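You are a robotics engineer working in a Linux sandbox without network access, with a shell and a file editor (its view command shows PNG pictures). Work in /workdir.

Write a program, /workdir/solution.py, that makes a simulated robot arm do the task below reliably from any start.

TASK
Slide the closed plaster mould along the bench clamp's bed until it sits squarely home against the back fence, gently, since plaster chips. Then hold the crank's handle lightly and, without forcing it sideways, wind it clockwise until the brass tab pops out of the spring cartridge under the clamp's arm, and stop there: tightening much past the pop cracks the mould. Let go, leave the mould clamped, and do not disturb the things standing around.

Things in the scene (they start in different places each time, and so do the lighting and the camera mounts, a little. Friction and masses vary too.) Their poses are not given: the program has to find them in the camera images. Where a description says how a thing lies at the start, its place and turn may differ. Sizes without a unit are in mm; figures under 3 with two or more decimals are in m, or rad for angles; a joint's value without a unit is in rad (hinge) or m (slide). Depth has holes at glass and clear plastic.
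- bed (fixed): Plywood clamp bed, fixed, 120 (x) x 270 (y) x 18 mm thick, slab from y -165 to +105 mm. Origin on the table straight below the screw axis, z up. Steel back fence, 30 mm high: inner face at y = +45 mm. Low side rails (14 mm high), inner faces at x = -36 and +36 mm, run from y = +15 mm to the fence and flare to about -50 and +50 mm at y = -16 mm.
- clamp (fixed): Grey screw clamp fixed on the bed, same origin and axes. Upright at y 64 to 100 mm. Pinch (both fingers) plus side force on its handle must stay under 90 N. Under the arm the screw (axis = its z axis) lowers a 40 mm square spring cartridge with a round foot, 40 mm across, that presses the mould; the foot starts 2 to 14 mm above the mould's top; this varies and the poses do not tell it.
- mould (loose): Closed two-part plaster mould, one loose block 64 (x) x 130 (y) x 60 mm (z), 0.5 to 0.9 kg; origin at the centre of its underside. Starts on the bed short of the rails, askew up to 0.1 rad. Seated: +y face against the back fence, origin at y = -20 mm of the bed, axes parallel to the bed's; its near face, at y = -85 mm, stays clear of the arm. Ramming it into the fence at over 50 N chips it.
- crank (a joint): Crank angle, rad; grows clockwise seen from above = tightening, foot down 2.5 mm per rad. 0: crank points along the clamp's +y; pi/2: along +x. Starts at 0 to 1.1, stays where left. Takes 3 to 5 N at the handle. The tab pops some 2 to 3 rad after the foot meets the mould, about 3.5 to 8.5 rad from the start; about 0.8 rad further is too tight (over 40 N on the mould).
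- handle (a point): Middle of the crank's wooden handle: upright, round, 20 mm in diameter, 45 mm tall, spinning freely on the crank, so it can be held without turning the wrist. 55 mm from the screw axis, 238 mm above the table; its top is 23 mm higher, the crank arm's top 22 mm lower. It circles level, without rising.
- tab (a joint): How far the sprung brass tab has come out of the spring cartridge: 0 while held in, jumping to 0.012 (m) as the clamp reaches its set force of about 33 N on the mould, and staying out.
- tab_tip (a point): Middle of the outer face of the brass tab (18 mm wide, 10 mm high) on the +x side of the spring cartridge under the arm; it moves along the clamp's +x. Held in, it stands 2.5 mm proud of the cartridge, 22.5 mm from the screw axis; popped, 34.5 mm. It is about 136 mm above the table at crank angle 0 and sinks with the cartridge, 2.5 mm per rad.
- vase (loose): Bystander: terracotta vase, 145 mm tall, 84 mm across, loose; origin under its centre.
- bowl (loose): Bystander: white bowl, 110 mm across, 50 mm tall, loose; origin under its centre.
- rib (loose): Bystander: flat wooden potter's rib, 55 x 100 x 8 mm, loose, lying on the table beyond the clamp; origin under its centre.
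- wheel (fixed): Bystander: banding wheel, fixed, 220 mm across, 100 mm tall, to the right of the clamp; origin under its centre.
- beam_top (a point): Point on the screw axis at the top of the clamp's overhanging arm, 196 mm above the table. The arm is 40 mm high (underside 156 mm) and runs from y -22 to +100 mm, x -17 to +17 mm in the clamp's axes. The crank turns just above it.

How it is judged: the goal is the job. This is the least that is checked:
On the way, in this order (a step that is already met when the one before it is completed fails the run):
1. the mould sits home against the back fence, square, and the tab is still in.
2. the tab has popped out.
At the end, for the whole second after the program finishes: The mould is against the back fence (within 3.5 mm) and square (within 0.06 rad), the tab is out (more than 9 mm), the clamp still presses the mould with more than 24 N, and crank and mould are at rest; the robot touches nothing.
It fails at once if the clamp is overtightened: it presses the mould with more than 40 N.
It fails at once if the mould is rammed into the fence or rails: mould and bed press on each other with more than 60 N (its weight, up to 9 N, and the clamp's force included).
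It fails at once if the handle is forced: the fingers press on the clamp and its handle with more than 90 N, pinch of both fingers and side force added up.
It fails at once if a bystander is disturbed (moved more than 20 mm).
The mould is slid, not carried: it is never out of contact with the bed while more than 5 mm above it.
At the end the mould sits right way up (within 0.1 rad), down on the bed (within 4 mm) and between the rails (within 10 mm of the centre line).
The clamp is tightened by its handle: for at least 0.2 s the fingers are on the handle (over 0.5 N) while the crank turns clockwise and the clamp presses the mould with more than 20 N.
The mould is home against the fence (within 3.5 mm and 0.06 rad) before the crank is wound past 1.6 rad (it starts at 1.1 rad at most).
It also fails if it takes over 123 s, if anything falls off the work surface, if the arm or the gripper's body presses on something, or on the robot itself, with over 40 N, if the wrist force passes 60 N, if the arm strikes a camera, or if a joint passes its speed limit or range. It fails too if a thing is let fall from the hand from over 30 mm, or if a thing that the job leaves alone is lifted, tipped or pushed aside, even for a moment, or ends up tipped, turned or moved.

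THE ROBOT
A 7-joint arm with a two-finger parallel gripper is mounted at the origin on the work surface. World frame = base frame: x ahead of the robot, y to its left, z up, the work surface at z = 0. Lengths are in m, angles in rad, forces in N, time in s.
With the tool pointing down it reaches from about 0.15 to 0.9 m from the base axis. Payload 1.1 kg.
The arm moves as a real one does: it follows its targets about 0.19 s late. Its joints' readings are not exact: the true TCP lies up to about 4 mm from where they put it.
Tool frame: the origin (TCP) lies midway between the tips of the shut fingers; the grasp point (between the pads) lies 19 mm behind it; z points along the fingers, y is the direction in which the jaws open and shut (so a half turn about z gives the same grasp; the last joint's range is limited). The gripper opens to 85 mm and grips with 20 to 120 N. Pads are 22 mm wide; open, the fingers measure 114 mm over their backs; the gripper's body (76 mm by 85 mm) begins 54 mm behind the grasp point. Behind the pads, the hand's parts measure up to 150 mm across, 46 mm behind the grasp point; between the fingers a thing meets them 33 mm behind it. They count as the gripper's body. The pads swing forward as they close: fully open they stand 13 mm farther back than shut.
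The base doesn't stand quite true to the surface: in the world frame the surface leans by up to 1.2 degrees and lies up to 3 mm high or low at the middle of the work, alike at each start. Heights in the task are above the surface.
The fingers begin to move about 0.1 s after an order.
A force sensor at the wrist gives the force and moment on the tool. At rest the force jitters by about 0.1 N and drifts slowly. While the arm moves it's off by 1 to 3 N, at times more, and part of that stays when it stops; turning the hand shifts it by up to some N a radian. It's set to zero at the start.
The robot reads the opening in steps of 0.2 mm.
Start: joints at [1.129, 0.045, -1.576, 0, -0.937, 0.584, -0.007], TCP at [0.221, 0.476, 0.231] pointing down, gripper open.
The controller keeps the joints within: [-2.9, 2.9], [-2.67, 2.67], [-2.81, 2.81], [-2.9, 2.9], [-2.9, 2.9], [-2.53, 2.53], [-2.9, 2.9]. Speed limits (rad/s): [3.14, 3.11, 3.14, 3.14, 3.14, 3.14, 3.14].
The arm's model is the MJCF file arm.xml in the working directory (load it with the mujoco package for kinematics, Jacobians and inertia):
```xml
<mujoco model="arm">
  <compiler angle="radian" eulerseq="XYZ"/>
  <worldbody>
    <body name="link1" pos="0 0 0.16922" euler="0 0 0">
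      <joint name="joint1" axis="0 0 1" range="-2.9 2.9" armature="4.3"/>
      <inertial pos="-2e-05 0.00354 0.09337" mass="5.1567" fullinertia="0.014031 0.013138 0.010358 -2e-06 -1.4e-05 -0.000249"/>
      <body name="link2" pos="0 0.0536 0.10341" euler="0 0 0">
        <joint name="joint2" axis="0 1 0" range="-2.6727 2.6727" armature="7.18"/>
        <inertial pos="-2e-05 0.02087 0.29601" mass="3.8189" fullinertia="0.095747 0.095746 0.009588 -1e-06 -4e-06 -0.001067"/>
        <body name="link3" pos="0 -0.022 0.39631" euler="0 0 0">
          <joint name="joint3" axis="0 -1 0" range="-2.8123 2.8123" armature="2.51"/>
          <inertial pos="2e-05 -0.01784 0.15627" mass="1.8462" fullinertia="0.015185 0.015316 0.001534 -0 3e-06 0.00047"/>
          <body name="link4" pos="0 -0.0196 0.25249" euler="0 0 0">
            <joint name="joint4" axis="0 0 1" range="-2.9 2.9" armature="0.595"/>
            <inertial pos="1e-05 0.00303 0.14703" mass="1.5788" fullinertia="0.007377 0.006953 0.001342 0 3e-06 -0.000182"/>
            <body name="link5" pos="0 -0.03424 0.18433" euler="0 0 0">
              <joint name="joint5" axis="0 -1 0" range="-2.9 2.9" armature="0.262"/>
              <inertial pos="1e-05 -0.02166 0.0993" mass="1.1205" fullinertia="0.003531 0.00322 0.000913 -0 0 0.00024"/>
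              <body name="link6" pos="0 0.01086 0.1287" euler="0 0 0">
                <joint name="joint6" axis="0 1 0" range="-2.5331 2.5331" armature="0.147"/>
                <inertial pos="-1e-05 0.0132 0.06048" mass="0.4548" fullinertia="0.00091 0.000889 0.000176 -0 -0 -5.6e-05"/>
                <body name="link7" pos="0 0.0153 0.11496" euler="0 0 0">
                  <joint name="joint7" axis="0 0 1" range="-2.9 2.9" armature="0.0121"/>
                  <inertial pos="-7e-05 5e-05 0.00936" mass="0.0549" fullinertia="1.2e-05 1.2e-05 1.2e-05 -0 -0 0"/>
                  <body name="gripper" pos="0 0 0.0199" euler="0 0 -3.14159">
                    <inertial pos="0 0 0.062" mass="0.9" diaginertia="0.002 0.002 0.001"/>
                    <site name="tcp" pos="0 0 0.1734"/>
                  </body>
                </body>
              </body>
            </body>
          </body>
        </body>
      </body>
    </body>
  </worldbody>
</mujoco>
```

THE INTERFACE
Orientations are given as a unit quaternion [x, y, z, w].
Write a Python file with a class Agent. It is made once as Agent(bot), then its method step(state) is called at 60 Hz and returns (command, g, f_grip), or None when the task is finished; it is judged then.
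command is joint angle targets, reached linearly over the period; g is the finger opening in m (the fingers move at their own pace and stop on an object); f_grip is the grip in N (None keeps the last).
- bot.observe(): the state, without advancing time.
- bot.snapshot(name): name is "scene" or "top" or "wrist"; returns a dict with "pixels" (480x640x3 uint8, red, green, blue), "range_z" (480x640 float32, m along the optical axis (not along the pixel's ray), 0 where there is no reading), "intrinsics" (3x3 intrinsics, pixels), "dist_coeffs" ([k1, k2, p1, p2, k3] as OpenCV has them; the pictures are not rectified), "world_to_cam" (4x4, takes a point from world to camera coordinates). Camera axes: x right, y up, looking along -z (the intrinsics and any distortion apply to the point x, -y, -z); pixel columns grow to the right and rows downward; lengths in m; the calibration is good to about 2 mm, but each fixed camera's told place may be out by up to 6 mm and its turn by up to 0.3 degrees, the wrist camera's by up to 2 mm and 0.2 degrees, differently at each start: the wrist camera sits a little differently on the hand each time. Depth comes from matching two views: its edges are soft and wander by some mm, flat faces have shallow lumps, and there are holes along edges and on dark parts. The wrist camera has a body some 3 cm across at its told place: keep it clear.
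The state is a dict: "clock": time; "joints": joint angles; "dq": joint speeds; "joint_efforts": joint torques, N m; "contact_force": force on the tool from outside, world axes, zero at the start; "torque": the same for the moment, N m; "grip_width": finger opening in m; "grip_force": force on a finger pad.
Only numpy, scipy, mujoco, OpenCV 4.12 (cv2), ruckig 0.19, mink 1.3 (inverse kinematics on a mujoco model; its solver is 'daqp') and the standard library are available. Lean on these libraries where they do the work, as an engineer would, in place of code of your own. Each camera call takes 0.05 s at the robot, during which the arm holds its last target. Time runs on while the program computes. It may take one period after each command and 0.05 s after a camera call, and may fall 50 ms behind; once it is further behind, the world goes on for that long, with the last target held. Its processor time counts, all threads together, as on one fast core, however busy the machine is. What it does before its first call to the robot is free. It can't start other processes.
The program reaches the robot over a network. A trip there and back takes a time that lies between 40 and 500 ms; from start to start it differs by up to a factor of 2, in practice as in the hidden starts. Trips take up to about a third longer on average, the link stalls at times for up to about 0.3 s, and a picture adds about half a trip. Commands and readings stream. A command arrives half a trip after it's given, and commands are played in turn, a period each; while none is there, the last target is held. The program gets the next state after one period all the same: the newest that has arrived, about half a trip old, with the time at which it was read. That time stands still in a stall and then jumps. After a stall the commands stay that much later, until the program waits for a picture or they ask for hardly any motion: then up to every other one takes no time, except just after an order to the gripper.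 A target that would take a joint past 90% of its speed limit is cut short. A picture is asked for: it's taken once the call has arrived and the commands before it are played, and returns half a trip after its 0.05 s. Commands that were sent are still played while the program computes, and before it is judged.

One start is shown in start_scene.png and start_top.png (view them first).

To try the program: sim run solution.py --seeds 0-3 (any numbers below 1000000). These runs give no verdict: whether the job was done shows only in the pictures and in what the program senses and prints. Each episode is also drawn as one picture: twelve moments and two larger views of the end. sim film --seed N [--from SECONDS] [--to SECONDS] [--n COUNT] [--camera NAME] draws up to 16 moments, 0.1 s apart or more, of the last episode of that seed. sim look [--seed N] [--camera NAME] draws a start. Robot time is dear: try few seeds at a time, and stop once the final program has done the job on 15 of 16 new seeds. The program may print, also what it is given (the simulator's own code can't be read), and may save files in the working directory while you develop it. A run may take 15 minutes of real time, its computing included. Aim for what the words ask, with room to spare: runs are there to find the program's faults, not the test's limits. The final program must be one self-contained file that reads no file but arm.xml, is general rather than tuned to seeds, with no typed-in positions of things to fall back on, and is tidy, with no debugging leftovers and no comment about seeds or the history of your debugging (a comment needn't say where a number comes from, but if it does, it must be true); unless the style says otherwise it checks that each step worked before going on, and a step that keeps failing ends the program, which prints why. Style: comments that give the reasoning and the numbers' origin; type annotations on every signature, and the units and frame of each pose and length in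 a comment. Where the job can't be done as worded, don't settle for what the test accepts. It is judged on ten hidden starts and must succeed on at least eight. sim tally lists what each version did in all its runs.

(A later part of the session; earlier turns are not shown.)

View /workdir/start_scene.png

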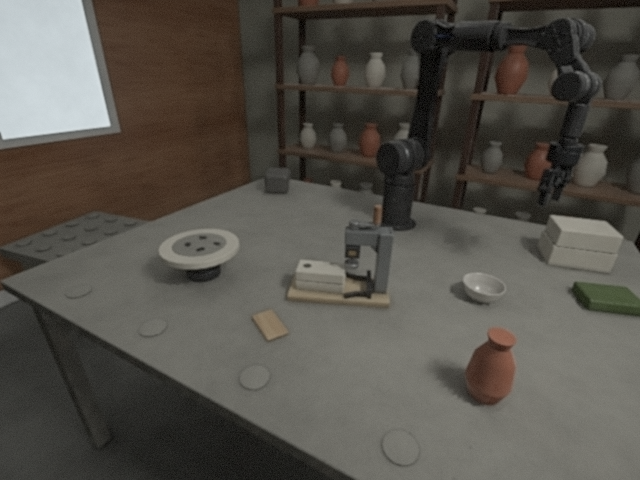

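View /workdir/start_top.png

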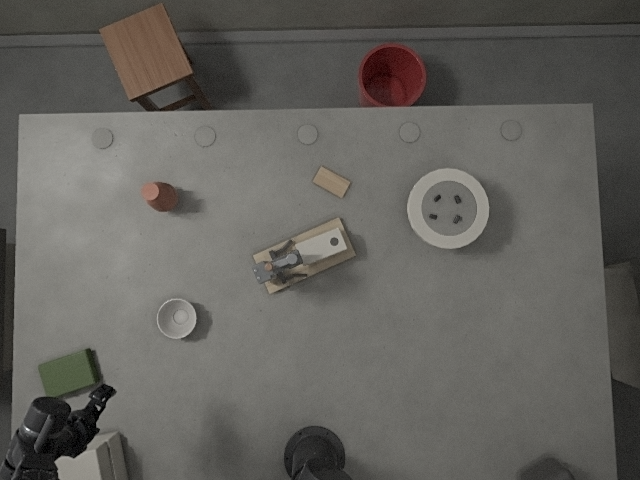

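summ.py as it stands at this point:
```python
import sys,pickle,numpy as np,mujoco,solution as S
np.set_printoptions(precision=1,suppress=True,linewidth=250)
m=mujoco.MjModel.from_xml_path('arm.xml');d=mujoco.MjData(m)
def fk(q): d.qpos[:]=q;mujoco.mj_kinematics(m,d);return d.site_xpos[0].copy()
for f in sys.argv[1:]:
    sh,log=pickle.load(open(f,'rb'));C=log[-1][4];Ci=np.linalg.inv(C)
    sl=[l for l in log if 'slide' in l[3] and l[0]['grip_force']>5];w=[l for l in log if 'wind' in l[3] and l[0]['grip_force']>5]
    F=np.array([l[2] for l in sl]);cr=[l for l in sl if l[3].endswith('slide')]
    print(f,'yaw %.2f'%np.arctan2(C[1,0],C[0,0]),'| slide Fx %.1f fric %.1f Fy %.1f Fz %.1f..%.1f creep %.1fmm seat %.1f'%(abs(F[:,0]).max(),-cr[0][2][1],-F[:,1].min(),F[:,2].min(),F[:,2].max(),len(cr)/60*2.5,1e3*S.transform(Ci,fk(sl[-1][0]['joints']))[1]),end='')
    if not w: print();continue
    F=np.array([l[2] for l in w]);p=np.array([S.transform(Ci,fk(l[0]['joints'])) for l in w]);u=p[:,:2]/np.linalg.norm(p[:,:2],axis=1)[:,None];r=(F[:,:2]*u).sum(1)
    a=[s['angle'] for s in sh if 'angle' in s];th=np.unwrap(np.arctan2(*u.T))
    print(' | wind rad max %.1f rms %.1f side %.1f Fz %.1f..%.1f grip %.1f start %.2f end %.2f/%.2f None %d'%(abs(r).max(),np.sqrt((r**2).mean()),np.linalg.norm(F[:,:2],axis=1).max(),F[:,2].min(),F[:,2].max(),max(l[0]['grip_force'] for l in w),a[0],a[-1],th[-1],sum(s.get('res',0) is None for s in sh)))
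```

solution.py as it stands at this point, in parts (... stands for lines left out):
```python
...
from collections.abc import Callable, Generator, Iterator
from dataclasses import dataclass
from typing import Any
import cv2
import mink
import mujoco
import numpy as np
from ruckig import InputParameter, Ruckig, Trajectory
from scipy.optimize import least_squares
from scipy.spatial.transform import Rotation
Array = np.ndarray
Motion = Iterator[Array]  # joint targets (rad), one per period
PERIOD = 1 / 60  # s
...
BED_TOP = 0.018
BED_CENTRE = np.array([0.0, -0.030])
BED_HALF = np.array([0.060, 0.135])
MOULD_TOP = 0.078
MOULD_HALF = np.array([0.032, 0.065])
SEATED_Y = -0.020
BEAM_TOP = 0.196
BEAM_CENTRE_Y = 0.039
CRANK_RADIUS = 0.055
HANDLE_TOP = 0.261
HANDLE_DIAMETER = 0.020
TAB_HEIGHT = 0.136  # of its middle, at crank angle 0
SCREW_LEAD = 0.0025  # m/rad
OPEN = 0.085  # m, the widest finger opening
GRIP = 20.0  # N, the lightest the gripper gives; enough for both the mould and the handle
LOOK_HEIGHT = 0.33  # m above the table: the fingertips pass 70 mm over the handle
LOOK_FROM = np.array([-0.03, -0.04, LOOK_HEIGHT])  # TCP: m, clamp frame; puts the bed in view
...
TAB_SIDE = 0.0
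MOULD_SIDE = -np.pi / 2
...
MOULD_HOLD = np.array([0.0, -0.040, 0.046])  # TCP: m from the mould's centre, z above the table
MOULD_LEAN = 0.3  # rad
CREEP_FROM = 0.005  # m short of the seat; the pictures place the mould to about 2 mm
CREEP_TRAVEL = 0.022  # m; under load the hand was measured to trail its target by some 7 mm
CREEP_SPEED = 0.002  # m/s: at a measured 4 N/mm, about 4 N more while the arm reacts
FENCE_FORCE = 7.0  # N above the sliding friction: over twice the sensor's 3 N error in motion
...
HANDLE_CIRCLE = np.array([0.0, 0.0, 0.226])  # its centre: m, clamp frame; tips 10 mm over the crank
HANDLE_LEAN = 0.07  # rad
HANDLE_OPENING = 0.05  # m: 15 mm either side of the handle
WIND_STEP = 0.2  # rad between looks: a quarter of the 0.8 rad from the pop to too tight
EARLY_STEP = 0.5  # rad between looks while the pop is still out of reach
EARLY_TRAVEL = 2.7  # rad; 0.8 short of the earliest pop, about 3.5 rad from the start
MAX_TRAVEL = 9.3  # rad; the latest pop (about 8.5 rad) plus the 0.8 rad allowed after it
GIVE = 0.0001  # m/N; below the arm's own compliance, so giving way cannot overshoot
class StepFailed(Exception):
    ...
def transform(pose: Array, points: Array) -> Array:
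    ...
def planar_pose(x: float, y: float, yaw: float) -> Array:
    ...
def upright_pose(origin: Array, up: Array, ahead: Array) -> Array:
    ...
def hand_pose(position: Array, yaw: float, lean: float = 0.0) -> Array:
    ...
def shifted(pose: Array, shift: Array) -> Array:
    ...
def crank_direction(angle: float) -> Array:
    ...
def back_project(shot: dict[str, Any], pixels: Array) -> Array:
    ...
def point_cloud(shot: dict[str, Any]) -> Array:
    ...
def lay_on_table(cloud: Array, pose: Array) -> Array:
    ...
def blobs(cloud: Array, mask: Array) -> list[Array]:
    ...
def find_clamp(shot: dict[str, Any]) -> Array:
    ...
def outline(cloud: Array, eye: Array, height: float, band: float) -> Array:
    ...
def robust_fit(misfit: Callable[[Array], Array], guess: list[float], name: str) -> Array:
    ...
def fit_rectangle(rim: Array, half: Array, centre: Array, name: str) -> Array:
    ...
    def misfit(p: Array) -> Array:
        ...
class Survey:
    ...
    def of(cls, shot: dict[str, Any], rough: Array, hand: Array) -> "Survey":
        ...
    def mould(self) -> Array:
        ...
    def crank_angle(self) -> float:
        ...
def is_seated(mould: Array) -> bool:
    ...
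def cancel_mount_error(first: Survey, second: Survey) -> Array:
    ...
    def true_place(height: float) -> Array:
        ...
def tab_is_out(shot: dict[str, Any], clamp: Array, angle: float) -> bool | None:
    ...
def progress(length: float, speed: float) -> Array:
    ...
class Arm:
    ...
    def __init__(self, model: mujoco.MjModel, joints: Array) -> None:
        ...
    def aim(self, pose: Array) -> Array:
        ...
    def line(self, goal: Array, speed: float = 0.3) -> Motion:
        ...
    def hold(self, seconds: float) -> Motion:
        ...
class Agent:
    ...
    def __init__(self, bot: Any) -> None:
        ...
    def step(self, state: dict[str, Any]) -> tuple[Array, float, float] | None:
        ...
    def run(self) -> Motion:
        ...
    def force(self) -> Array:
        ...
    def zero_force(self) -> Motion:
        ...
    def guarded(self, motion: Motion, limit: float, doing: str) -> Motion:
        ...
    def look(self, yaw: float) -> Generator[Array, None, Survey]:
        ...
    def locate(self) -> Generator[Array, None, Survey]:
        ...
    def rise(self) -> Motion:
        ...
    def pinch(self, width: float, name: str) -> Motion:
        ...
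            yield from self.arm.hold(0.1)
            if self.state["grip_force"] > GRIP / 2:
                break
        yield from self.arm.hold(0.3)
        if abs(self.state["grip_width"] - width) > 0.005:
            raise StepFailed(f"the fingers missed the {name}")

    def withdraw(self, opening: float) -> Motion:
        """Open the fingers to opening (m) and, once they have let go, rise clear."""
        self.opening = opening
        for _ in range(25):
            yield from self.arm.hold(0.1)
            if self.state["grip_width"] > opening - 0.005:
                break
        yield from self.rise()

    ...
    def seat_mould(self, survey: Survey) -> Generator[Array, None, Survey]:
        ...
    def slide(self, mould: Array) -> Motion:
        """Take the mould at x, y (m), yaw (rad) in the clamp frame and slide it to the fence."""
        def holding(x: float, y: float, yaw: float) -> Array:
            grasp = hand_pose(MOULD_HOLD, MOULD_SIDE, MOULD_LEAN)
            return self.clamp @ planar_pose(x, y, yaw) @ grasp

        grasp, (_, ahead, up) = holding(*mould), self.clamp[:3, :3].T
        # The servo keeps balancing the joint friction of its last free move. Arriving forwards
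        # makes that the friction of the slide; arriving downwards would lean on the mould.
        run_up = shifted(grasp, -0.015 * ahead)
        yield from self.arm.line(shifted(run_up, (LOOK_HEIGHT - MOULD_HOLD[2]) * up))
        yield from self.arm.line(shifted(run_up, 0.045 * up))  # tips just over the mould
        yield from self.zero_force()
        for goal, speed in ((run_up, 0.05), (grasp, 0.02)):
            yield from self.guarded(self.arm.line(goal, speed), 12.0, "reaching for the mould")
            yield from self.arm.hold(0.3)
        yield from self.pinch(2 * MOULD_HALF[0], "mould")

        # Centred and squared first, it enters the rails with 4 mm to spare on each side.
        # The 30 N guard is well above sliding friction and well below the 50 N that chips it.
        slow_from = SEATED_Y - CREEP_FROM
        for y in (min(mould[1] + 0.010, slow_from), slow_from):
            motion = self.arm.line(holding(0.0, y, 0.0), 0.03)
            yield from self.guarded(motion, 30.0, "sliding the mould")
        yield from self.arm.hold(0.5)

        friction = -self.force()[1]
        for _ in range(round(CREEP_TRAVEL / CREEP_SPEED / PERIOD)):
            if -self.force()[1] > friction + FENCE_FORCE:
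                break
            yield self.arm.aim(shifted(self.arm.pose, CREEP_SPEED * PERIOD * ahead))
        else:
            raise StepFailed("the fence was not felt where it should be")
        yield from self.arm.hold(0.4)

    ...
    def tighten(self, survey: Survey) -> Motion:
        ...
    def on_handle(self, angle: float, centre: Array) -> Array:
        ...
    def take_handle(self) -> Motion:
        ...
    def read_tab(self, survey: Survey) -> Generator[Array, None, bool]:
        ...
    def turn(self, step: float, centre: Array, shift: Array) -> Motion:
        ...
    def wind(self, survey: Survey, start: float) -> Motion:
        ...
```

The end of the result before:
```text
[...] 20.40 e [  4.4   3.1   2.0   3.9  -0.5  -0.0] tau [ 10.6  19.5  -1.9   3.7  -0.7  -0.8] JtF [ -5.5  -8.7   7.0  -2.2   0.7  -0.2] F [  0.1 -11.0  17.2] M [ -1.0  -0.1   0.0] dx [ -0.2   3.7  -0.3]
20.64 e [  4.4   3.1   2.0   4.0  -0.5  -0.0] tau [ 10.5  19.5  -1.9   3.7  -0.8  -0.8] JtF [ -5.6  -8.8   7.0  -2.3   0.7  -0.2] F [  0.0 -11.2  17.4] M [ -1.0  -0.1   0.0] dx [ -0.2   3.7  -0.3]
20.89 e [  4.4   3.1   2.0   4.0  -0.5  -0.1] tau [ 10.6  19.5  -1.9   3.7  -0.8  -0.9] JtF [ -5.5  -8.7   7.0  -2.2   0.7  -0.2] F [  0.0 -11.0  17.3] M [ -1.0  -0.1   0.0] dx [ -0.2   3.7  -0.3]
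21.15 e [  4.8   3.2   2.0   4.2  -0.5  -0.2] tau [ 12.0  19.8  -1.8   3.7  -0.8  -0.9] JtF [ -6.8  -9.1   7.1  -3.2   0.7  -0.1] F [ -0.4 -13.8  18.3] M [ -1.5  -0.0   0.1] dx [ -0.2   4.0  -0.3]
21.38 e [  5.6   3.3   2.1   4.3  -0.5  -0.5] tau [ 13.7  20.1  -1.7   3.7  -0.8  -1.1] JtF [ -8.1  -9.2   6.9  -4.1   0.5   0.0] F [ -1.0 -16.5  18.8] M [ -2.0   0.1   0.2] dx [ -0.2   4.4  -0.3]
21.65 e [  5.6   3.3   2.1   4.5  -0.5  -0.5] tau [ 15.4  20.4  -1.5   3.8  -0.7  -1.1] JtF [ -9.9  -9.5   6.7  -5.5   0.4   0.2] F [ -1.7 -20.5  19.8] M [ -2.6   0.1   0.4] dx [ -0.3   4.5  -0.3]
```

```bash
cd /workdir; cp solution.py v_before.py; cat > ed.py <<'E'
s=open('solution.py').read()
def rep(a,b):
    global s
    assert s.count(a)==1,a
    s=s.replace(a,b)
rep('''        yield from self.pinch(2 * MOULD_HALF[0], "mould")
''','''        yield from self.pinch(2 * MOULD_HALF[0], "mould")
        if self.force()[2] > 10.0:
            # The pads swing forward as they close, so a pad that meets the mould early drives it
            # down onto the bed. It now lies centred in the jaws, and a fresh pinch is even.
            yield from self.release(2 * MOULD_HALF[0] + 0.006)
            yield from self.pinch(2 * MOULD_HALF[0], "mould")
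''')
rep('''    def withdraw(self, opening: float) -> Motion:
        """Open the fingers to opening (m) and, once they have let go, rise clear."""
''','''    def release(self, opening: float) -> Motion:
        """Open the fingers to opening (m) and wait until they are there."""
''')
rep('''> opening - 0.005:
                break
''','''> opening - 0.003:
                break

    def withdraw(self, opening: float) -> Motion:
        """Open the fingers to opening (m), then rise clear."""
        yield from self.release(opening)
''')
open('solution.py','w').write(s)
E
python ed.py; rm d/r_*; cat solution.py devtail.py > dev.py; sim run dev.py --seeds 104 | grep -v drawn; python summ.py d/r_*;  python an3.py d/r_541* 12 slide | sed -n '28,62p'
```

```text
seed 104: ran (58.92 s, 0.11 s of it while the program computed)
  peaks (forces smoothed over 0.04 s; joint_speed as a share of its limit): {'wrist_N': 25.89, 'joint_speed': 0.46}
  printed:
    Mould: 1.1 mm from the fence, -1.5 mm off centre, -0.015 rad askew.
    Tab out after 4.7 rad.
    Done: the mould is home and the tab has popped.
    /workdir/d/r_541_53_16236.pkl
1 run
d/r_541_53_16236.pkl yaw -0.31 | slide Fx 2.5 fric 8.4 Fy 20.2 Fz 1.9..23.0 creep 10.5mm seat -60.6 | wind rad max 7.1 rms 3.4 side 8.0 Fz 5.4..13.4 grip 23.4 start 0.87 end 5.57/5.37 None 0
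12.94 [   1.9 -121.7   46.0] [  0.1 -10.2  -0.0] [-0.0 -0.0 -0.3] w85.1 g0.0 seat_mould/slide/guarded
13.14 [   1.9 -120.9   46.0] [ 0.1 -6.4 -0.0] [ 0.2 -0.1 -0.1] w85.1 g0.0 seat_mould/slide/hold
13.35 [   1.9 -120.9   46.0] [ 0.0 -2.2 -0.0] [ 0.0  0.0 -0.4] w85.1 g0.0 seat_mould/slide/hold
13.55 [   1.9 -120.9   46.0] [-0.0 -0.2 -0.0] [-0.1 -0.1 -0.4] w85.1 g0.0 seat_mould/slide/pinch/hold
13.73 [   1.9 -120.9   46.0] [ 0.0 -0.1 -0.0] [-0.1 -0.0 -0.2] w85.1 g0.0 seat_mould/slide/pinch/hold
13.95 [   1.9 -120.9   46.0] [ 1.0 -0.2  0.2] [ 0.9 -3.5 11.9] w63.7 g21.0 seat_mould/slide/pinch/hold
14.15 [   1.9 -120.9   46.0] [ 1.0 -0.2  0.2] [-1.6 -6.3 23.0] w63.7 g21.3 seat_mould/slide/pinch/hold
14.34 [   1.9 -120.9   46.0] [ 1.0 -0.2  0.2] [-1.7 -6.4 23.0] w63.7 g21.3 eat_mould/slide/release/hold
14.54 [   1.9 -120.9   46.0] [ 1.0 -0.2  0.2] [-1.6 -6.3 23.0] w63.7 g21.3 eat_mould/slide/release/hold
14.74 [   1.9 -120.9   46.0] [ 0.4 -0.1 -0.3] [-0.2  0.1  0.0] w70.0 g0.0 eat_mould/slide/release/hold
14.95 [   1.9 -120.9   46.0] [ 0.4 -0.1 -0.3] [-0.0  0.2 -0.1] w70.0 g0.0 seat_mould/slide/pinch/hold
15.12 [   1.9 -120.9   46.0] [ 0.4 -0.1 -0.3] [ 0.0  0.0 -0.1] w70.0 g0.0 seat_mould/slide/pinch/hold
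15.35 [   1.9 -120.9   46.0] [ 0.7 -0.1 -0.0] [ 2.5 -4.4 14.6] w63.7 g25.2 seat_mould/slide/pinch/hold
15.53 [   1.9 -120.9   46.0] [ 0.7 -0.1 -0.0] [ 2.5 -4.5 14.6] w63.7 g25.2 seat_mould/slide/pinch/hold
15.75 [   1.4 -118.1   46.0] [ 1.3 -3.0 -0.0] [ 2.4 -4.4 14.5] w63.7 g25.2 seat_mould/slide/guarded
15.95 [   0.2 -112.2   46.0] [ 2.4 -8.8 -0.0] [ 2.4 -4.4 14.6] w63.7 g25.2 seat_mould/slide/guarded
16.14 [  -0.0 -110.7   46.0] [ 2.4 -9.5 -0.0] [  0.7 -10.3  16.3] w63.7 g25.6 seat_mould/slide/guarded
16.34 [  -0.0 -105.5   46.0] [  2.3 -10.0  -0.0] [-0.2 -9.2 12.3] w63.7 g25.2 seat_mould/slide/guarded
16.55 [ -0.0 -99.5  46.0] [  2.0 -13.2  -0.0] [ 0.4 -9.0 12.3] w63.7 g25.1 seat_mould/slide/guarded
16.74 [ -0.0 -93.5  46.0] [  1.9 -15.5  -0.0] [ 0.3 -9.2 13.3] w63.7 g25.2 seat_mould/slide/guarded
16.95 [ -0.0 -87.5  46.0] [  1.7 -15.8  -0.0] [  0.8 -10.0  15.5] w63.7 g25.4 seat_mould/slide/guarded
17.15 [ -0.0 -81.5  46.0] [  1.5 -16.6  -0.0] [  0.5 -10.5  16.6] w63.7 g25.6 seat_mould/slide/guarded
17.34 [ -0.0 -75.5  46.0] [  1.0 -16.6   0.0] [ 1.0 -8.3 11.5] w63.7 g25.0 seat_mould/slide/guarded
17.55 [  0.0 -69.5  46.0] [  0.4 -16.2   0.0] [ 0.8 -7.1  8.8] w63.7 g24.7 seat_mould/slide/guarded
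17.74 [ -0.0 -65.0  46.0] [ -0.2 -14.7   0.1] [ 0.7 -6.3  6.2] w63.7 g24.4 seat_mould/slide/guarded
17.93 [ -0.0 -65.0  46.0] [-0.8 -9.2  0.1] [ 0.4 -8.4 11.1] w63.7 g25.1 seat_mould/slide/hold
18.15 [ -0.0 -65.0  46.0] [-0.9 -3.7  0.1] [ 0.1 -8.6 11.3] w63.7 g25.0 seat_mould/slide/hold
18.35 [ -0.0 -64.9  46.0] [-0.9 -2.5  0.1] [ 0.1 -8.4 11.7] w63.7 g25.0 seat_mould/slide
18.54 [ -0.0 -64.5  46.0] [-0.9 -2.8  0.1] [-0.0 -8.5 11.7] w63.7 g25.0 seat_mould/slide
18.75 [ -0.0 -64.1  46.0] [-0.9 -3.1  0.1] [ 0.0 -8.5 11.6] w63.7 g25.0 seat_mould/slide
18.93 [ -0.0 -63.7  46.0] [-0.9 -3.2  0.1] [-0.2 -8.5 11.8] w63.7 g25.0 seat_mould/slide
19.11 [ -0.0 -63.3  46.0] [-0.9 -3.3  0.1] [-0.2 -8.5 11.4] w63.7 g25.0 seat_mould/slide
19.34 [ -0.0 -62.9  46.0] [-0.9 -3.3  0.1] [-0.0 -8.6 11.7] w63.7 g25.0 seat_mould/slide
19.54 [ -0.0 -62.5  46.0] [-0.9 -3.3  0.1] [-0.1 -8.7 11.7] w63.7 g25.0 seat_mould/slide
19.73 [ -0.0 -62.1  46.0] [-0.9 -3.1  0.1] [-0.1 -8.4 11.2] w63.7 g25.0 seat_mould/slide
```

```bash
cd /workdir; sed -i 's/It now lies centred in the jaws, and a fresh pinch is even\./Now that it lies centred in the jaws, a fresh pinch presses less./' solution.py; awk 'length>100' solution.py; sed -n '1,75p;300,520p' solution.py
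```

```text
"""Seat a plaster mould in a bench clamp, then wind the clamp until its tab pops.

1. The top camera finds the clamp roughly; two wrist pictures fix it precisely.
2. The fingers take the mould by its near end, square it and slide it until the fence is felt.
3. The fingers take the handle and wind it in short steps, looking at the tab after each one.

Units are m, rad, N and s. A pose is a 4x4 matrix. "World" is the robot's base frame. The "clamp
frame" has its origin on the table below the screw, z up and +y towards the fence.
"""
from collections.abc import Callable, Generator, Iterator
from dataclasses import dataclass
from typing import Any

import cv2
import mink
import mujoco
import numpy as np
from ruckig import InputParameter, Ruckig, Trajectory
from scipy.optimize import least_squares
from scipy.spatial.transform import Rotation

Array = np.ndarray
Motion = Iterator[Array]  # joint targets (rad), one per period

PERIOD = 1 / 60  # s

# Sizes from the task description: m, clamp frame.
BED_TOP = 0.018
BED_CENTRE = np.array([0.0, -0.030])
BED_HALF = np.array([0.060, 0.135])
MOULD_TOP = 0.078
MOULD_HALF = np.array([0.032, 0.065])
SEATED_Y = -0.020
BEAM_TOP = 0.196
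BEAM_CENTRE_Y = 0.039
CRANK_RADIUS = 0.055
HANDLE_TOP = 0.261
HANDLE_DIAMETER = 0.020
TAB_HEIGHT = 0.136  # of its middle, at crank angle 0
SCREW_LEAD = 0.0025  # m/rad

OPEN = 0.085  # m, the widest finger opening
GRIP = 20.0  # N, the lightest the gripper gives; enough for both the mould and the handle
LOOK_HEIGHT = 0.33  # m above the table: the fingertips pass 70 mm over the handle
LOOK_FROM = np.array([-0.03, -0.04, LOOK_HEIGHT])  # TCP: m, clamp frame; puts the bed in view
# Directions of the wrist camera from the TCP: rad from the clamp's +x.
TAB_SIDE = 0.0
MOULD_SIDE = -np.pi / 2

# Hold on the mould. The pads lie 20 mm from its near face and the hand leans back, which keeps
# the gripper's body some 20 mm from the cartridge and the clamp's arm when the mould is home.
MOULD_HOLD = np.array([0.0, -0.040, 0.046])  # TCP: m from the mould's centre, z above the table
MOULD_LEAN = 0.3  # rad
CREEP_FROM = 0.005  # m short of the seat; the pictures place the mould to about 2 mm
CREEP_TRAVEL = 0.022  # m; under load the hand was measured to trail its target by some 7 mm
CREEP_SPEED = 0.002  # m/s: at a measured 4 N/mm, about 4 N more while the arm reacts
FENCE_FORCE = 7.0  # N above the sliding friction: over twice the sensor's 3 N error in motion

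# Hold on the handle. The wrist camera rides on the tab's side of the clamp; a slight lean puts it
# far enough out to see past the crank's end and still keeps the tab in frame half a turn later.
HANDLE_CIRCLE = np.array([0.0, 0.0, 0.226])  # its centre: m, clamp frame; tips 10 mm over the crank
HANDLE_LEAN = 0.07  # rad
HANDLE_OPENING = 0.05  # m: 15 mm either side of the handle
WIND_STEP = 0.2  # rad between looks: a quarter of the 0.8 rad from the pop to too tight
EARLY_STEP = 0.5  # rad between looks while the pop is still out of reach
EARLY_TRAVEL = 2.7  # rad; 0.8 short of the earliest pop, about 3.5 rad from the start
MAX_TRAVEL = 9.3  # rad; the latest pop (about 8.5 rad) plus the 0.8 rad allowed after it
GIVE = 0.0001  # m/N; below the arm's own compliance, so giving way cannot overshoot


class StepFailed(Exception):
    """A step did not work; the message says why."""


# ---------------------------------------------------------------------------------- geometry
    they end on the tab, or go on to the mould or the bed, at least 30 mm further down.
    """
    top = TAB_HEIGHT + 0.005 - SCREW_LEAD * angle
    x, y = np.meshgrid(np.linspace(0.026, 0.032, 9), np.linspace(-0.005, 0.005, 13))
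    patch = np.column_stack([x.ravel(), y.ravel(), np.full(x.size, top)])
    seen = transform(shot["world_to_cam"] @ clamp, patch) * [1, -1, -1]
    pixels = cv2.projectPoints(seen, np.zeros(3), np.zeros(3), shot["intrinsics"],
                               np.asarray(shot["dist_coeffs"]))[0].reshape(-1, 2)
    pixels = np.round(pixels).astype(int)
    pixels = pixels[np.all((pixels >= 0) & (pixels < shot["range_z"].shape[::-1]), axis=1)]
    if len(pixels) == 0:
        return None
    drop = top - transform(np.linalg.inv(clamp), back_project(shot, pixels))[:, 2]
    on_tab, beyond = np.sum(np.abs(drop) < 0.012), np.sum(drop > 0.012)
    if on_tab + beyond < 0.25 * len(patch):
        return None
    return bool(on_tab > beyond)


# ------------------------------------------------------------------------------------ motion


def progress(length: float, speed: float) -> Array:
    """Share of a path (length in m) covered after each period, rest to rest at speed (m/s)."""
    length = max(length, 1e-5)
    request, trajectory = InputParameter(1), Trajectory(1)
    request.target_position = [length]
    request.max_velocity = [speed]
    request.max_acceleration, request.max_jerk = [0.5], [4.0]  # m/s^2, m/s^3
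    Ruckig(1).calculate(request, trajectory)
    times = np.minimum(np.arange(PERIOD, trajectory.duration + PERIOD, PERIOD), trajectory.duration)
    return np.array([trajectory.at_time(t)[0][0] for t in times]) / length


class Arm:
    """Turns world poses of the TCP into joint targets."""

    def __init__(self, model: mujoco.MjModel, joints: Array) -> None:
        self.configuration = mink.Configuration(model, joints)
        self.reach = mink.FrameTask("tcp", "site", position_cost=1.0, orientation_cost=0.3)
        # Keeping joint 5 at its start angle uses up the one spare degree of freedom.
        self.posture = mink.PostureTask(model, cost=np.array([0, 0, 0, 0, 0.05, 0, 0]))
        self.posture.set_target(joints)
        # The last commanded world pose of the TCP.
        self.pose = self.configuration.get_transform_frame_to_world("tcp", "site").as_matrix()

    def aim(self, pose: Array) -> Array:
        """Joint targets (rad) for a world pose close to the last one."""
        self.reach.set_target(mink.SE3.from_matrix(pose))
        tasks = [self.reach, self.posture]
        for _ in range(2):
            change = mink.solve_ik(self.configuration, tasks, 1.0, "daqp", damping=1e-6)
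            self.configuration.integrate_inplace(change, 1.0)
        self.pose = pose
        return self.configuration.q

    def line(self, goal: Array, speed: float = 0.3) -> Motion:
        """Straight move to a world pose at speed (m/s); a radian of turn counts as 0.2 m."""
        start = self.pose
        shift = goal[:3, 3] - start[:3, 3]
        turn = Rotation.from_matrix(goal[:3, :3] @ start[:3, :3].T).as_rotvec()
        for share in progress(max(np.linalg.norm(shift), 0.2 * np.linalg.norm(turn)), speed):
            pose = shifted(start, share * shift)
            pose[:3, :3] = Rotation.from_rotvec(share * turn).as_matrix() @ start[:3, :3]
            yield self.aim(pose)

    def hold(self, seconds: float) -> Motion:
        """Stay at the last target."""
        for _ in range(round(seconds / PERIOD)):
            yield self.configuration.q


# -------------------------------------------------------------------------------------- task


class Agent:
    """Runs the job as one generator that yields a joint target each period."""

    def __init__(self, bot: Any) -> None:
        self.bot = bot
        model = mujoco.MjModel.from_xml_path("arm.xml")
        self.state = bot.observe()
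        self.arm = Arm(model, np.array(self.state["joints"]))
        self.opening = OPEN  # m
        self.clamp = np.eye(4)  # world pose, once it has been found
        self.readings: list[Array] = []  # the last 0.1 s of wrist forces: N, world
        self.tare = np.zeros(3)  # N, world
        self.crank = 0.0  # rad, the crank's angle as last seen or commanded, counting whole turns
        self.job = self.run()

    def step(self, state: dict[str, Any]) -> tuple[Array, float, float] | None:
        """Joint targets (rad), finger opening (m) and grip (N); None when the job has ended."""
        self.state = state
        self.readings = self.readings[-5:] + [np.array(state["contact_force"])]
        command = next(self.job, None)
        return None if command is None else (command, self.opening, GRIP)

    def run(self) -> Motion:
        """The whole job. It ends with the hand open and clear, whether or not it worked."""
        try:
            survey = yield from self.locate()
            survey = yield from self.seat_mould(survey)
            yield from self.tighten(survey)
            survey = yield from self.look(TAB_SIDE)
            if not is_seated(survey.mould()):
                raise StepFailed("the mould shifted while it was being clamped")
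            print("Done: the mould is home and the tab has popped.")
        except StepFailed as reason:
            print(f"Stopped: {reason}.")
            yield from self.withdraw(OPEN)
        yield from self.arm.hold(0.3)

    # -- sensing

    def force(self) -> Array:
        """Outside force on the hand since the last taring: N, clamp frame."""
        return (np.mean(self.readings, axis=0) - self.tare) @ self.clamp[:3, :3]

    def zero_force(self) -> Motion:
        """Tare the sensor at rest, as its zero shifts by some N whenever the hand turns."""
        yield from self.arm.hold(0.7)
        self.tare = np.mean(self.readings, axis=0)

    def guarded(self, motion: Motion, limit: float, doing: str) -> Motion:
        """Play a motion, but give up if the force on the hand passes limit (N)."""
        for command in motion:
            if np.linalg.norm(self.force()) > limit:
                raise StepFailed(f"over {limit:.0f} N on the hand while {doing}")
            yield command

    def look(self, yaw: float) -> Generator[Array, None, Survey]:
        """Survey the clamp from above, with the camera in direction yaw (rad, clamp frame)."""
        yield from self.arm.line(self.clamp @ hand_pose(LOOK_FROM, yaw))
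        for _ in range(3):
            yield from self.arm.hold(0.5)  # the arm runs 0.19 s late, then has to settle
            try:
                return Survey.of(self.bot.snapshot("wrist"), self.clamp, self.arm.pose)
            except StepFailed as reason:
                print(f"Picture rejected: {reason}.")
        raise StepFailed("the wrist camera cannot make out the clamp's bed")

    def locate(self) -> Generator[Array, None, Survey]:
        """Find the clamp's world pose; returns a survey that shows the whole mould."""
        self.clamp = find_clamp(self.bot.snapshot("top"))
        yield from self.rise()
        first = yield from self.look(TAB_SIDE)
        second = yield from self.look(MOULD_SIDE)
        self.clamp = cancel_mount_error(first, second)
        return second

    # -- the hand

    def rise(self) -> Motion:
        """Go straight up to the height at which the hand clears everything."""
        height = transform(np.linalg.inv(self.clamp), self.arm.pose[:3, 3])[2]
        yield from self.arm.line(shifted(self.arm.pose, (LOOK_HEIGHT - height) * self.clamp[:3, 2]))

    def pinch(self, width: float, name: str) -> Motion:
        """Close the fingers and check that they stop on a thing of this width (m)."""
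        self.opening = 0.0
        for _ in range(25):
            yield from self.arm.hold(0.1)
            if self.state["grip_force"] > GRIP / 2:
                break
        yield from self.arm.hold(0.3)
        if abs(self.state["grip_width"] - width) > 0.005:
            raise StepFailed(f"the fingers missed the {name}")

    def release(self, opening: float) -> Motion:
        """Open the fingers to opening (m) and wait until they are there."""
        self.opening = opening
        for _ in range(25):
            yield from self.arm.hold(0.1)
            if self.state["grip_width"] > opening - 0.003:
                break

    def withdraw(self, opening: float) -> Motion:
        """Open the fingers to opening (m), then rise clear."""
        yield from self.release(opening)
        yield from self.rise()

    # -- the mould

    def seat_mould(self, survey: Survey) -> Generator[Array, None, Survey]:
        """Slide the mould home and check it in a picture; returns the survey that shows it."""
        mould = survey.mould()
        for _ in range(2):  # a third try would leave no time for the winding
            try:
                yield from self.slide(mould)
            except StepFailed as reason:
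                print(f"Slide broken off: {reason}.")
            yield from self.withdraw(OPEN)
            survey = yield from self.look(TAB_SIDE)
            x, y, yaw = mould = survey.mould()
            print(f"Mould: {1000 * (SEATED_Y - y):.1f} mm from the fence, {1000 * x:.1f} mm off "
                  f"centre, {yaw:.3f} rad askew.")
            if is_seated(mould):
                return survey
        raise StepFailed("the mould will not sit squarely against the fence")

    def slide(self, mould: Array) -> Motion:
        """Take the mould at x, y (m), yaw (rad) in the clamp frame and slide it to the fence."""
        def holding(x: float, y: float, yaw: float) -> Array:
            grasp = hand_pose(MOULD_HOLD, MOULD_SIDE, MOULD_LEAN)
            return self.clamp @ planar_pose(x, y, yaw) @ grasp

        grasp, (_, ahead, up) = holding(*mould), self.clamp[:3, :3].T
        # The servo keeps balancing the joint friction of its last free move. Arriving forwards
        # makes that the friction of the slide; arriving downwards would lean on the mould.
        run_up = shifted(grasp, -0.015 * ahead)
        yield from self.arm.line(shifted(run_up, (LOOK_HEIGHT - MOULD_HOLD[2]) * up))
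        yield from self.arm.line(shifted(run_up, 0.045 * up))  # tips just over the mould
        yield from self.zero_force()
        for goal, speed in ((run_up, 0.05), (grasp, 0.02)):
            yield from self.guarded(self.arm.line(goal, speed), 12.0, "reaching for the mould")
            yield from self.arm.hold(0.3)
        yield from self.pinch(2 * MOULD_HALF[0], "mould")
        if self.force()[2] > 10.0:
            # The pads swing forward as they close, so a pad that meets the mould early drives it
            # down onto the bed. Now that it lies centred in the jaws, a fresh pinch presses less.
            yield from self.release(2 * MOULD_HALF[0] + 0.006)
```

```bash
cd /workdir; sim run solution.py --seeds 200-215 > final.txt; grep -v drawn final.txt | grep -v printed | sed 's/peaks (.*): //'; sim tally | tail -4; python -c "
import cv2,numpy as np,glob
f=[glob.glob(f'pics/film_*_{s}.png')[0] for s in range(200,216)]
I=[cv2.imread(x) for x in f]
w=[i[675:925,30:480] for i in I]
cv2.imwrite('m.png',np.vstack([np.hstack(w[k:k+4]) for k in range(0,16,4)]))
w=[np.hstack([i[:225,:300],i[450:675,900:]]) for i in I]
cv2.imwrite('m0.png',np.vstack([np.hstack(w[k:k+3]+[w[0]*0]*(3-len(w[k:k+3]))) for k in range(0,16,3)]))"
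```

View /workdir/m.png

View /workdir/m0.png

```text
seed 200: ran (59.72 s, 0.12 s of it while the program computed)
  {'wrist_N': 21.34, 'joint_speed': 0.45}
    Mould: -0.2 mm from the fence, -0.3 mm off centre, 0.003 rad askew.
    Tab out after 5.1 rad.
    Done: the mould is home and the tab has popped.
seed 201: ran (75.97 s, 0.25 s of it while the program computed)
  {'wrist_N': 19.72, 'joint_speed': 0.44}
    Mould: 0.9 mm from the fence, -0.5 mm off centre, -0.018 rad askew.
    Tab out after 8.3 rad.
    Done: the mould is home and the tab has popped.
seed 202: ran (70.01 s, 0.05 s of it while the program computed)
  {'wrist_N': 17.71, 'joint_speed': 0.46}
    Mould: -0.1 mm from the fence, -2.5 mm off centre, -0.000 rad askew.
    Tab out after 6.7 rad.
    Done: the mould is home and the tab has popped.
seed 203: ran (54.97 s, 0.05 s of it while the program computed)
  {'wrist_N': 18.66, 'joint_speed': 0.46}
    Mould: -0.7 mm from the fence, -1.9 mm off centre, -0.000 rad askew.
    Tab out after 4.7 rad.
    Done: the mould is home and the tab has popped.
seed 204: ran (76.23 s)
  {'wrist_N': 23.85, 'joint_speed': 0.46}
    Mould: -0.4 mm from the fence, -1.0 mm off centre, 0.004 rad askew.
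    Tab out after 7.7 rad.
    Done: the mould is home and the tab has popped.
seed 205: ran (56.68 s, 0.05 s of it while the program computed)
  {'wrist_N': 17.6, 'joint_speed': 0.44}
    Mould: 0.3 mm from the fence, 0.1 mm off centre, -0.007 rad askew.
    Tab out after 4.9 rad.
    Done: the mould is home and the tab has popped.
seed 206: ran (70.42 s)
  {'wrist_N': 20.09, 'joint_speed': 0.46}
    Mould: -0.1 mm from the fence, 0.3 mm off centre, -0.013 rad askew.
    Tab out after 7.1 rad.
    Done: the mould is home and the tab has popped.
seed 207: ran (49.06 s)
  {'wrist_N': 15.67, 'joint_speed': 0.46}
    Mould: 0.9 mm from the fence, 0.1 mm off centre, -0.017 rad askew.
    Winding broken off: the tab cannot be seen, and winding blind could crack the mould.
    Winding broken off: the tab cannot be seen, and winding blind could crack the mould.
    Stopped: the clamp could not be wound up to the pop.
seed 208: ran (79.86 s)
  {'wrist_N': 20.42, 'joint_speed': 0.46}
    Mould: 0.6 mm from the fence, -0.6 mm off centre, -0.018 rad askew.
    Tab out after 7.5 rad.
    Done: the mould is home and the tab has popped.
seed 209: ran (69.13 s)
  {'wrist_N': 22.91, 'joint_speed': 0.46}
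    Mould: 0.3 mm from the fence, 0.6 mm off centre, -0.009 rad askew.
    Tab out after 7.3 rad.
    Done: the mould is home and the tab has popped.
seed 210: ran (52.91 s, 0.14 s of it while the program computed)
  {'wrist_N': 17.04, 'joint_speed': 0.46}
    Mould: 0.6 mm from the fence, -0.6 mm off centre, -0.014 rad askew.
    Tab out after 4.3 rad.
    Done: the mould is home and the tab has popped.
seed 211: ran (62.89 s, 0.12 s of it while the program computed)
  {'wrist_N': 20.11, 'joint_speed': 0.46}
    Mould: 0.7 mm from the fence, 0.9 mm off centre, -0.000 rad askew.
    Tab out after 5.5 rad.
    Done: the mould is home and the tab has popped.
seed 212: ran (66.74 s, 0.22 s of it while the program computed)
  {'wrist_N': 16.72, 'joint_speed': 0.45}
    Mould: 0.3 mm from the fence, -0.2 mm off centre, -0.021 rad askew.
    Tab out after 5.9 rad.
    Done: the mould is home and the tab has popped.
seed 213: ran (65.79 s, 0.07 s of it while the program computed)
  {'wrist_N': 16.44, 'joint_speed': 0.46}
    Mould: 0.1 mm from the fence, -0.1 mm off centre, -0.013 rad askew.
    Tab out after 6.7 rad.
    Done: the mould is home and the tab has popped.
seed 214: ran (57.79 s, 0.14 s of it while the program computed)
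  {'wrist_N': 18.59, 'joint_speed': 0.45}
    Mould: -0.4 mm from the fence, -0.7 mm off centre, -0.008 rad askew.
    Tab out after 5.1 rad.
    Done: the mould is home and the tab has popped.
seed 215: ran (69.2 s, 0.12 s of it while the program computed)
  {'wrist_N': 19.04, 'joint_speed': 0.46}
    Mould: 0.2 mm from the fence, -2.6 mm off centre, -0.003 rad askew.
    Tab out after 5.9 rad.
    Done: the mould is home and the tab has popped.
16 run
version 8, solution.py: 8 runs, on seeds 100-107; peak wrist force 31 N, highest fall 0 mm, largest shift of a thing to be left alone 0 mm
version 9, dev.py: 2 runs, on seeds 9,104; peak wrist force 31 N, highest fall 0 mm, largest shift of a thing to be left alone 0 mm
version 10, dev.py: 1 runs, on seeds 104; peak wrist force 26 N, highest fall 0 mm, largest shift of a thing to be left alone 0 mm
version 11, solution.py as it stands: 16 runs, on seeds 200-215; peak wrist force 24 N, highest fall 0 mm, largest shift of a thing to be left alone 0 mm
```

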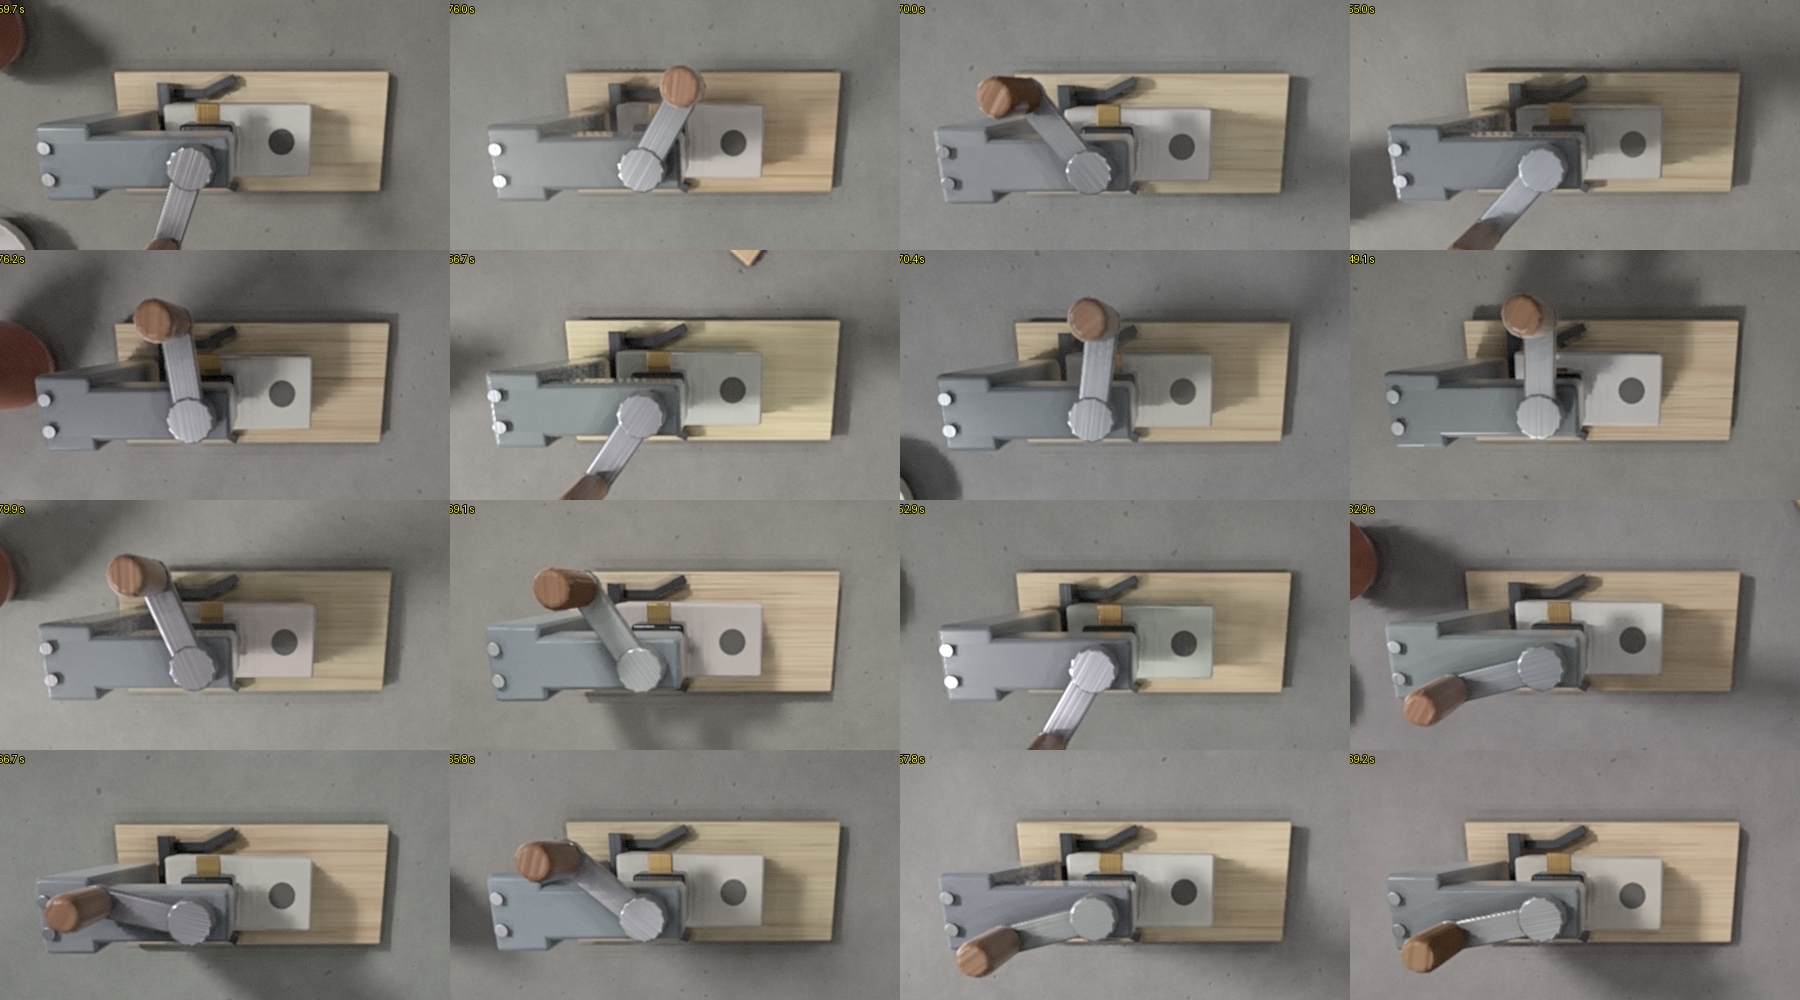

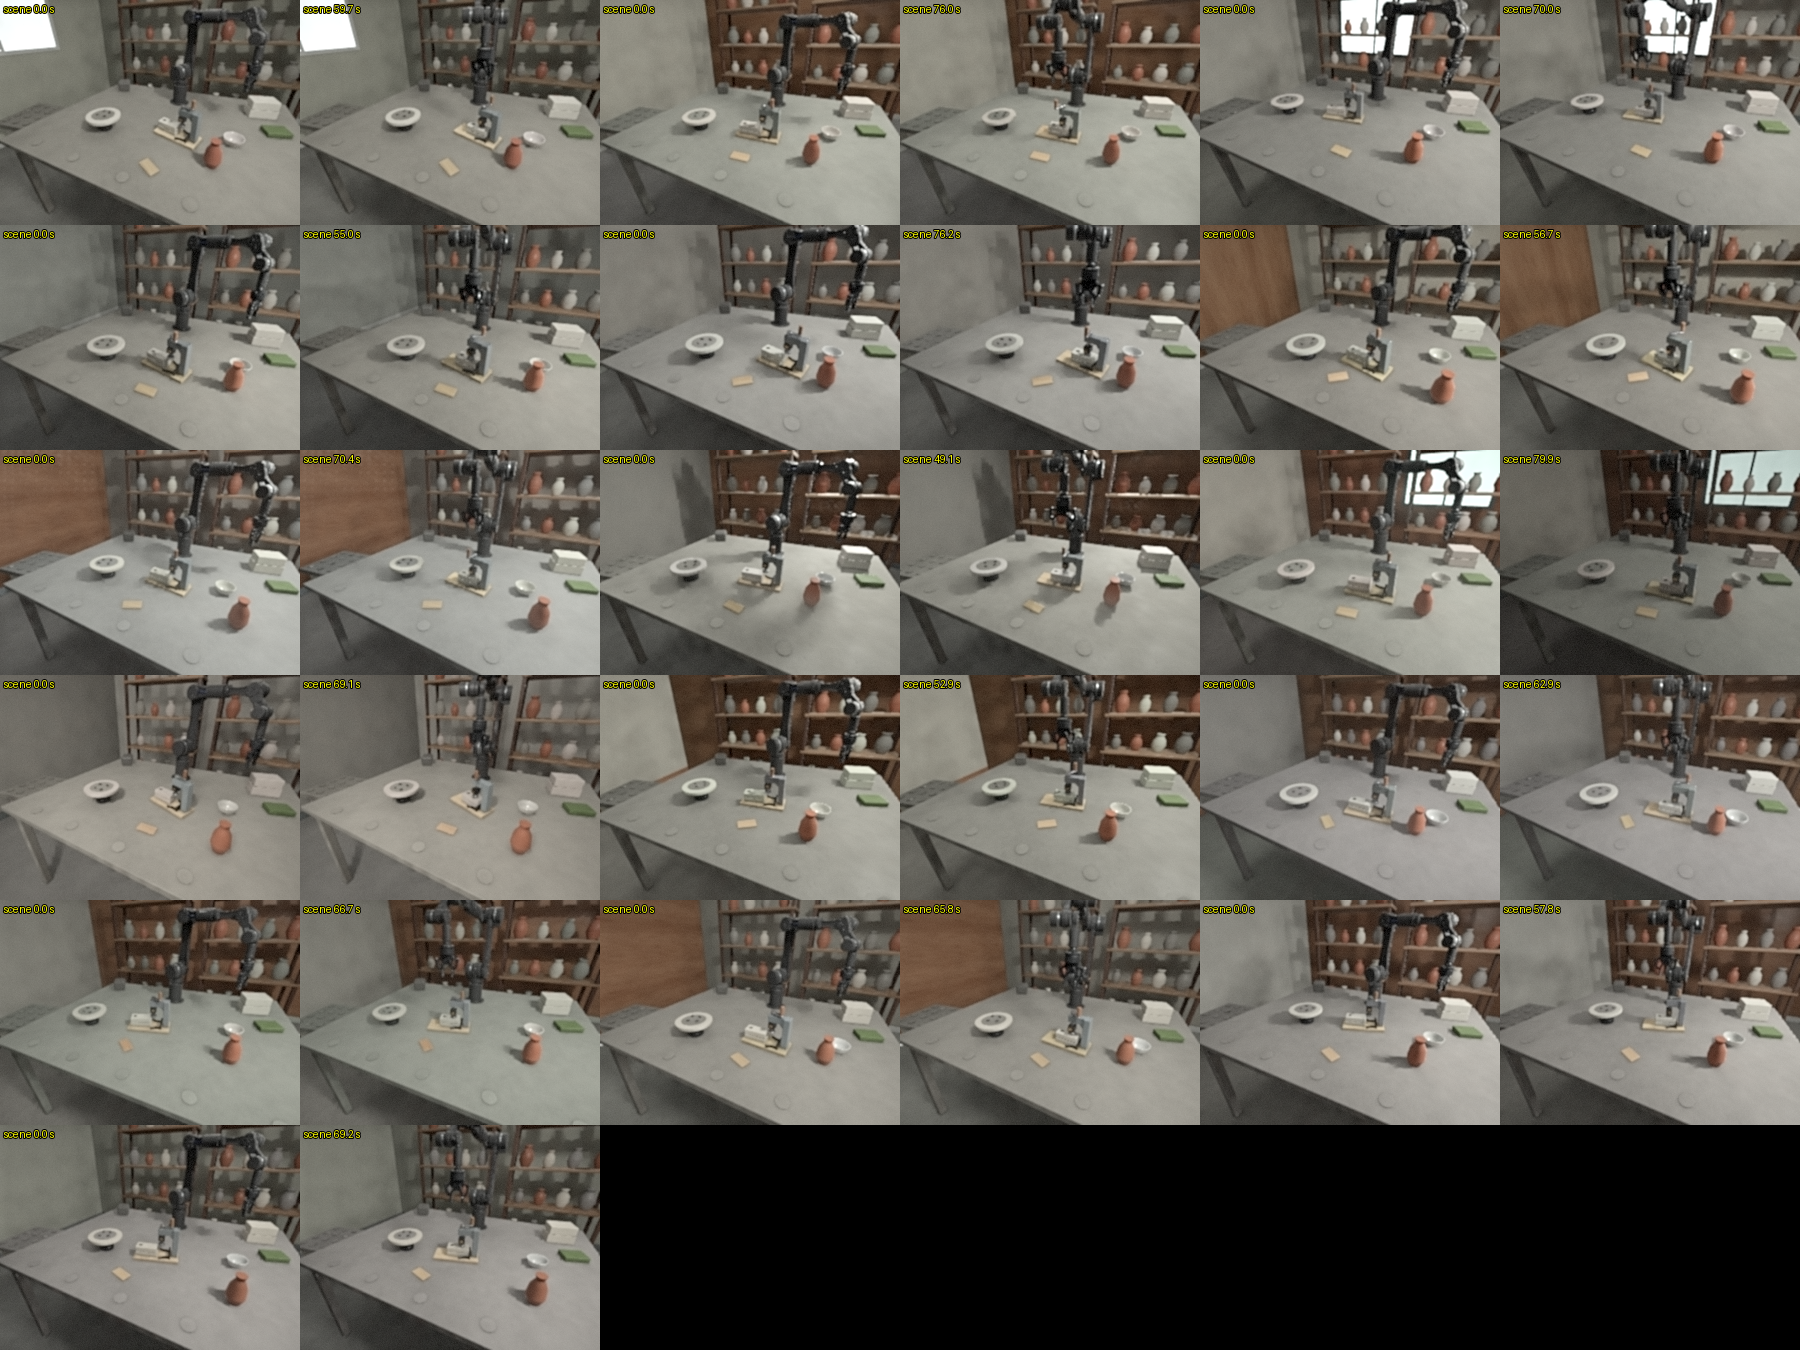

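```bash
cd /workdir; sim film --seed 207 --from 32 --to 47 --n 12 --camera wrist | tee f.txt; cp $(grep -o '/workdir/pics/[^ ]*png' f.txt | tail -1) m.png
```

View /workdir/m.png

```text
picture: /workdir/pics/part_0_207.png
```

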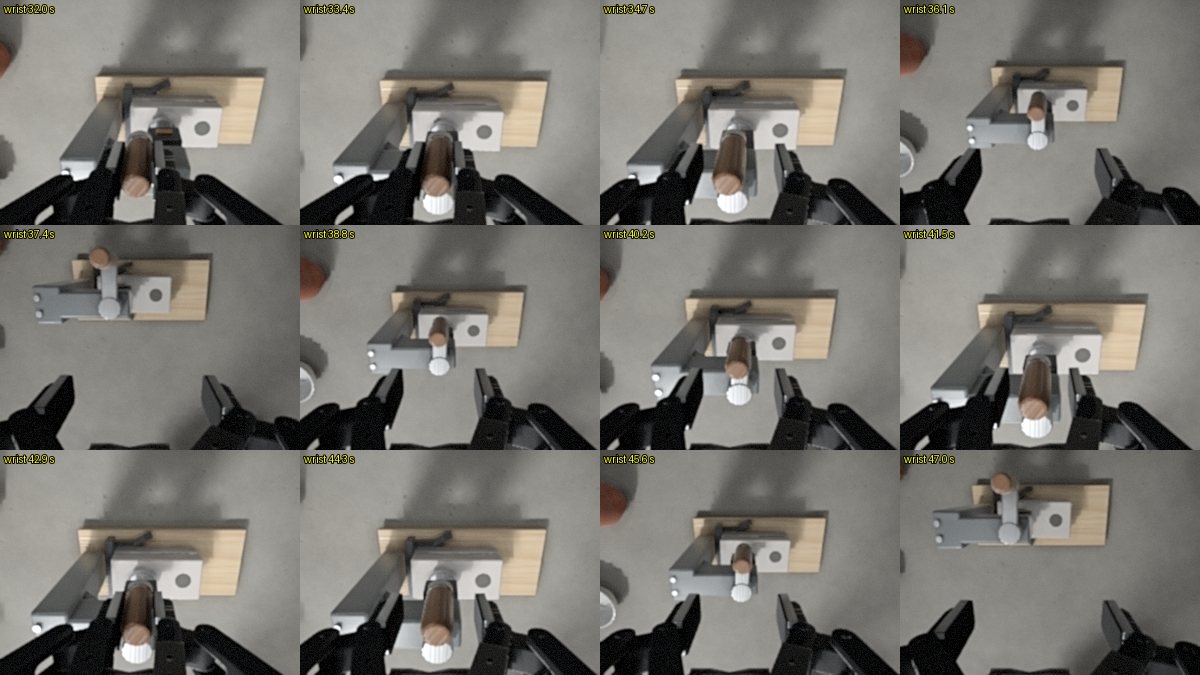

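```bash
cd /workdir; rm -rf d __pycache__ an?.py base.py probe?.py dev.py devtail.py fault.py ed.py off.py summ.py v_before.py m.png m?.png z?.png f.txt final.txt; ls; sim tally | tail -1
```

```text
arm.xml
pics
solution.py
start_scene.png
start_top.png
version 11, solution.py as it stands: 16 runs, on seeds 200-215; peak wrist force 24 N, highest fall 0 mm, largest shift of a thing to be left alone 0 mm
```

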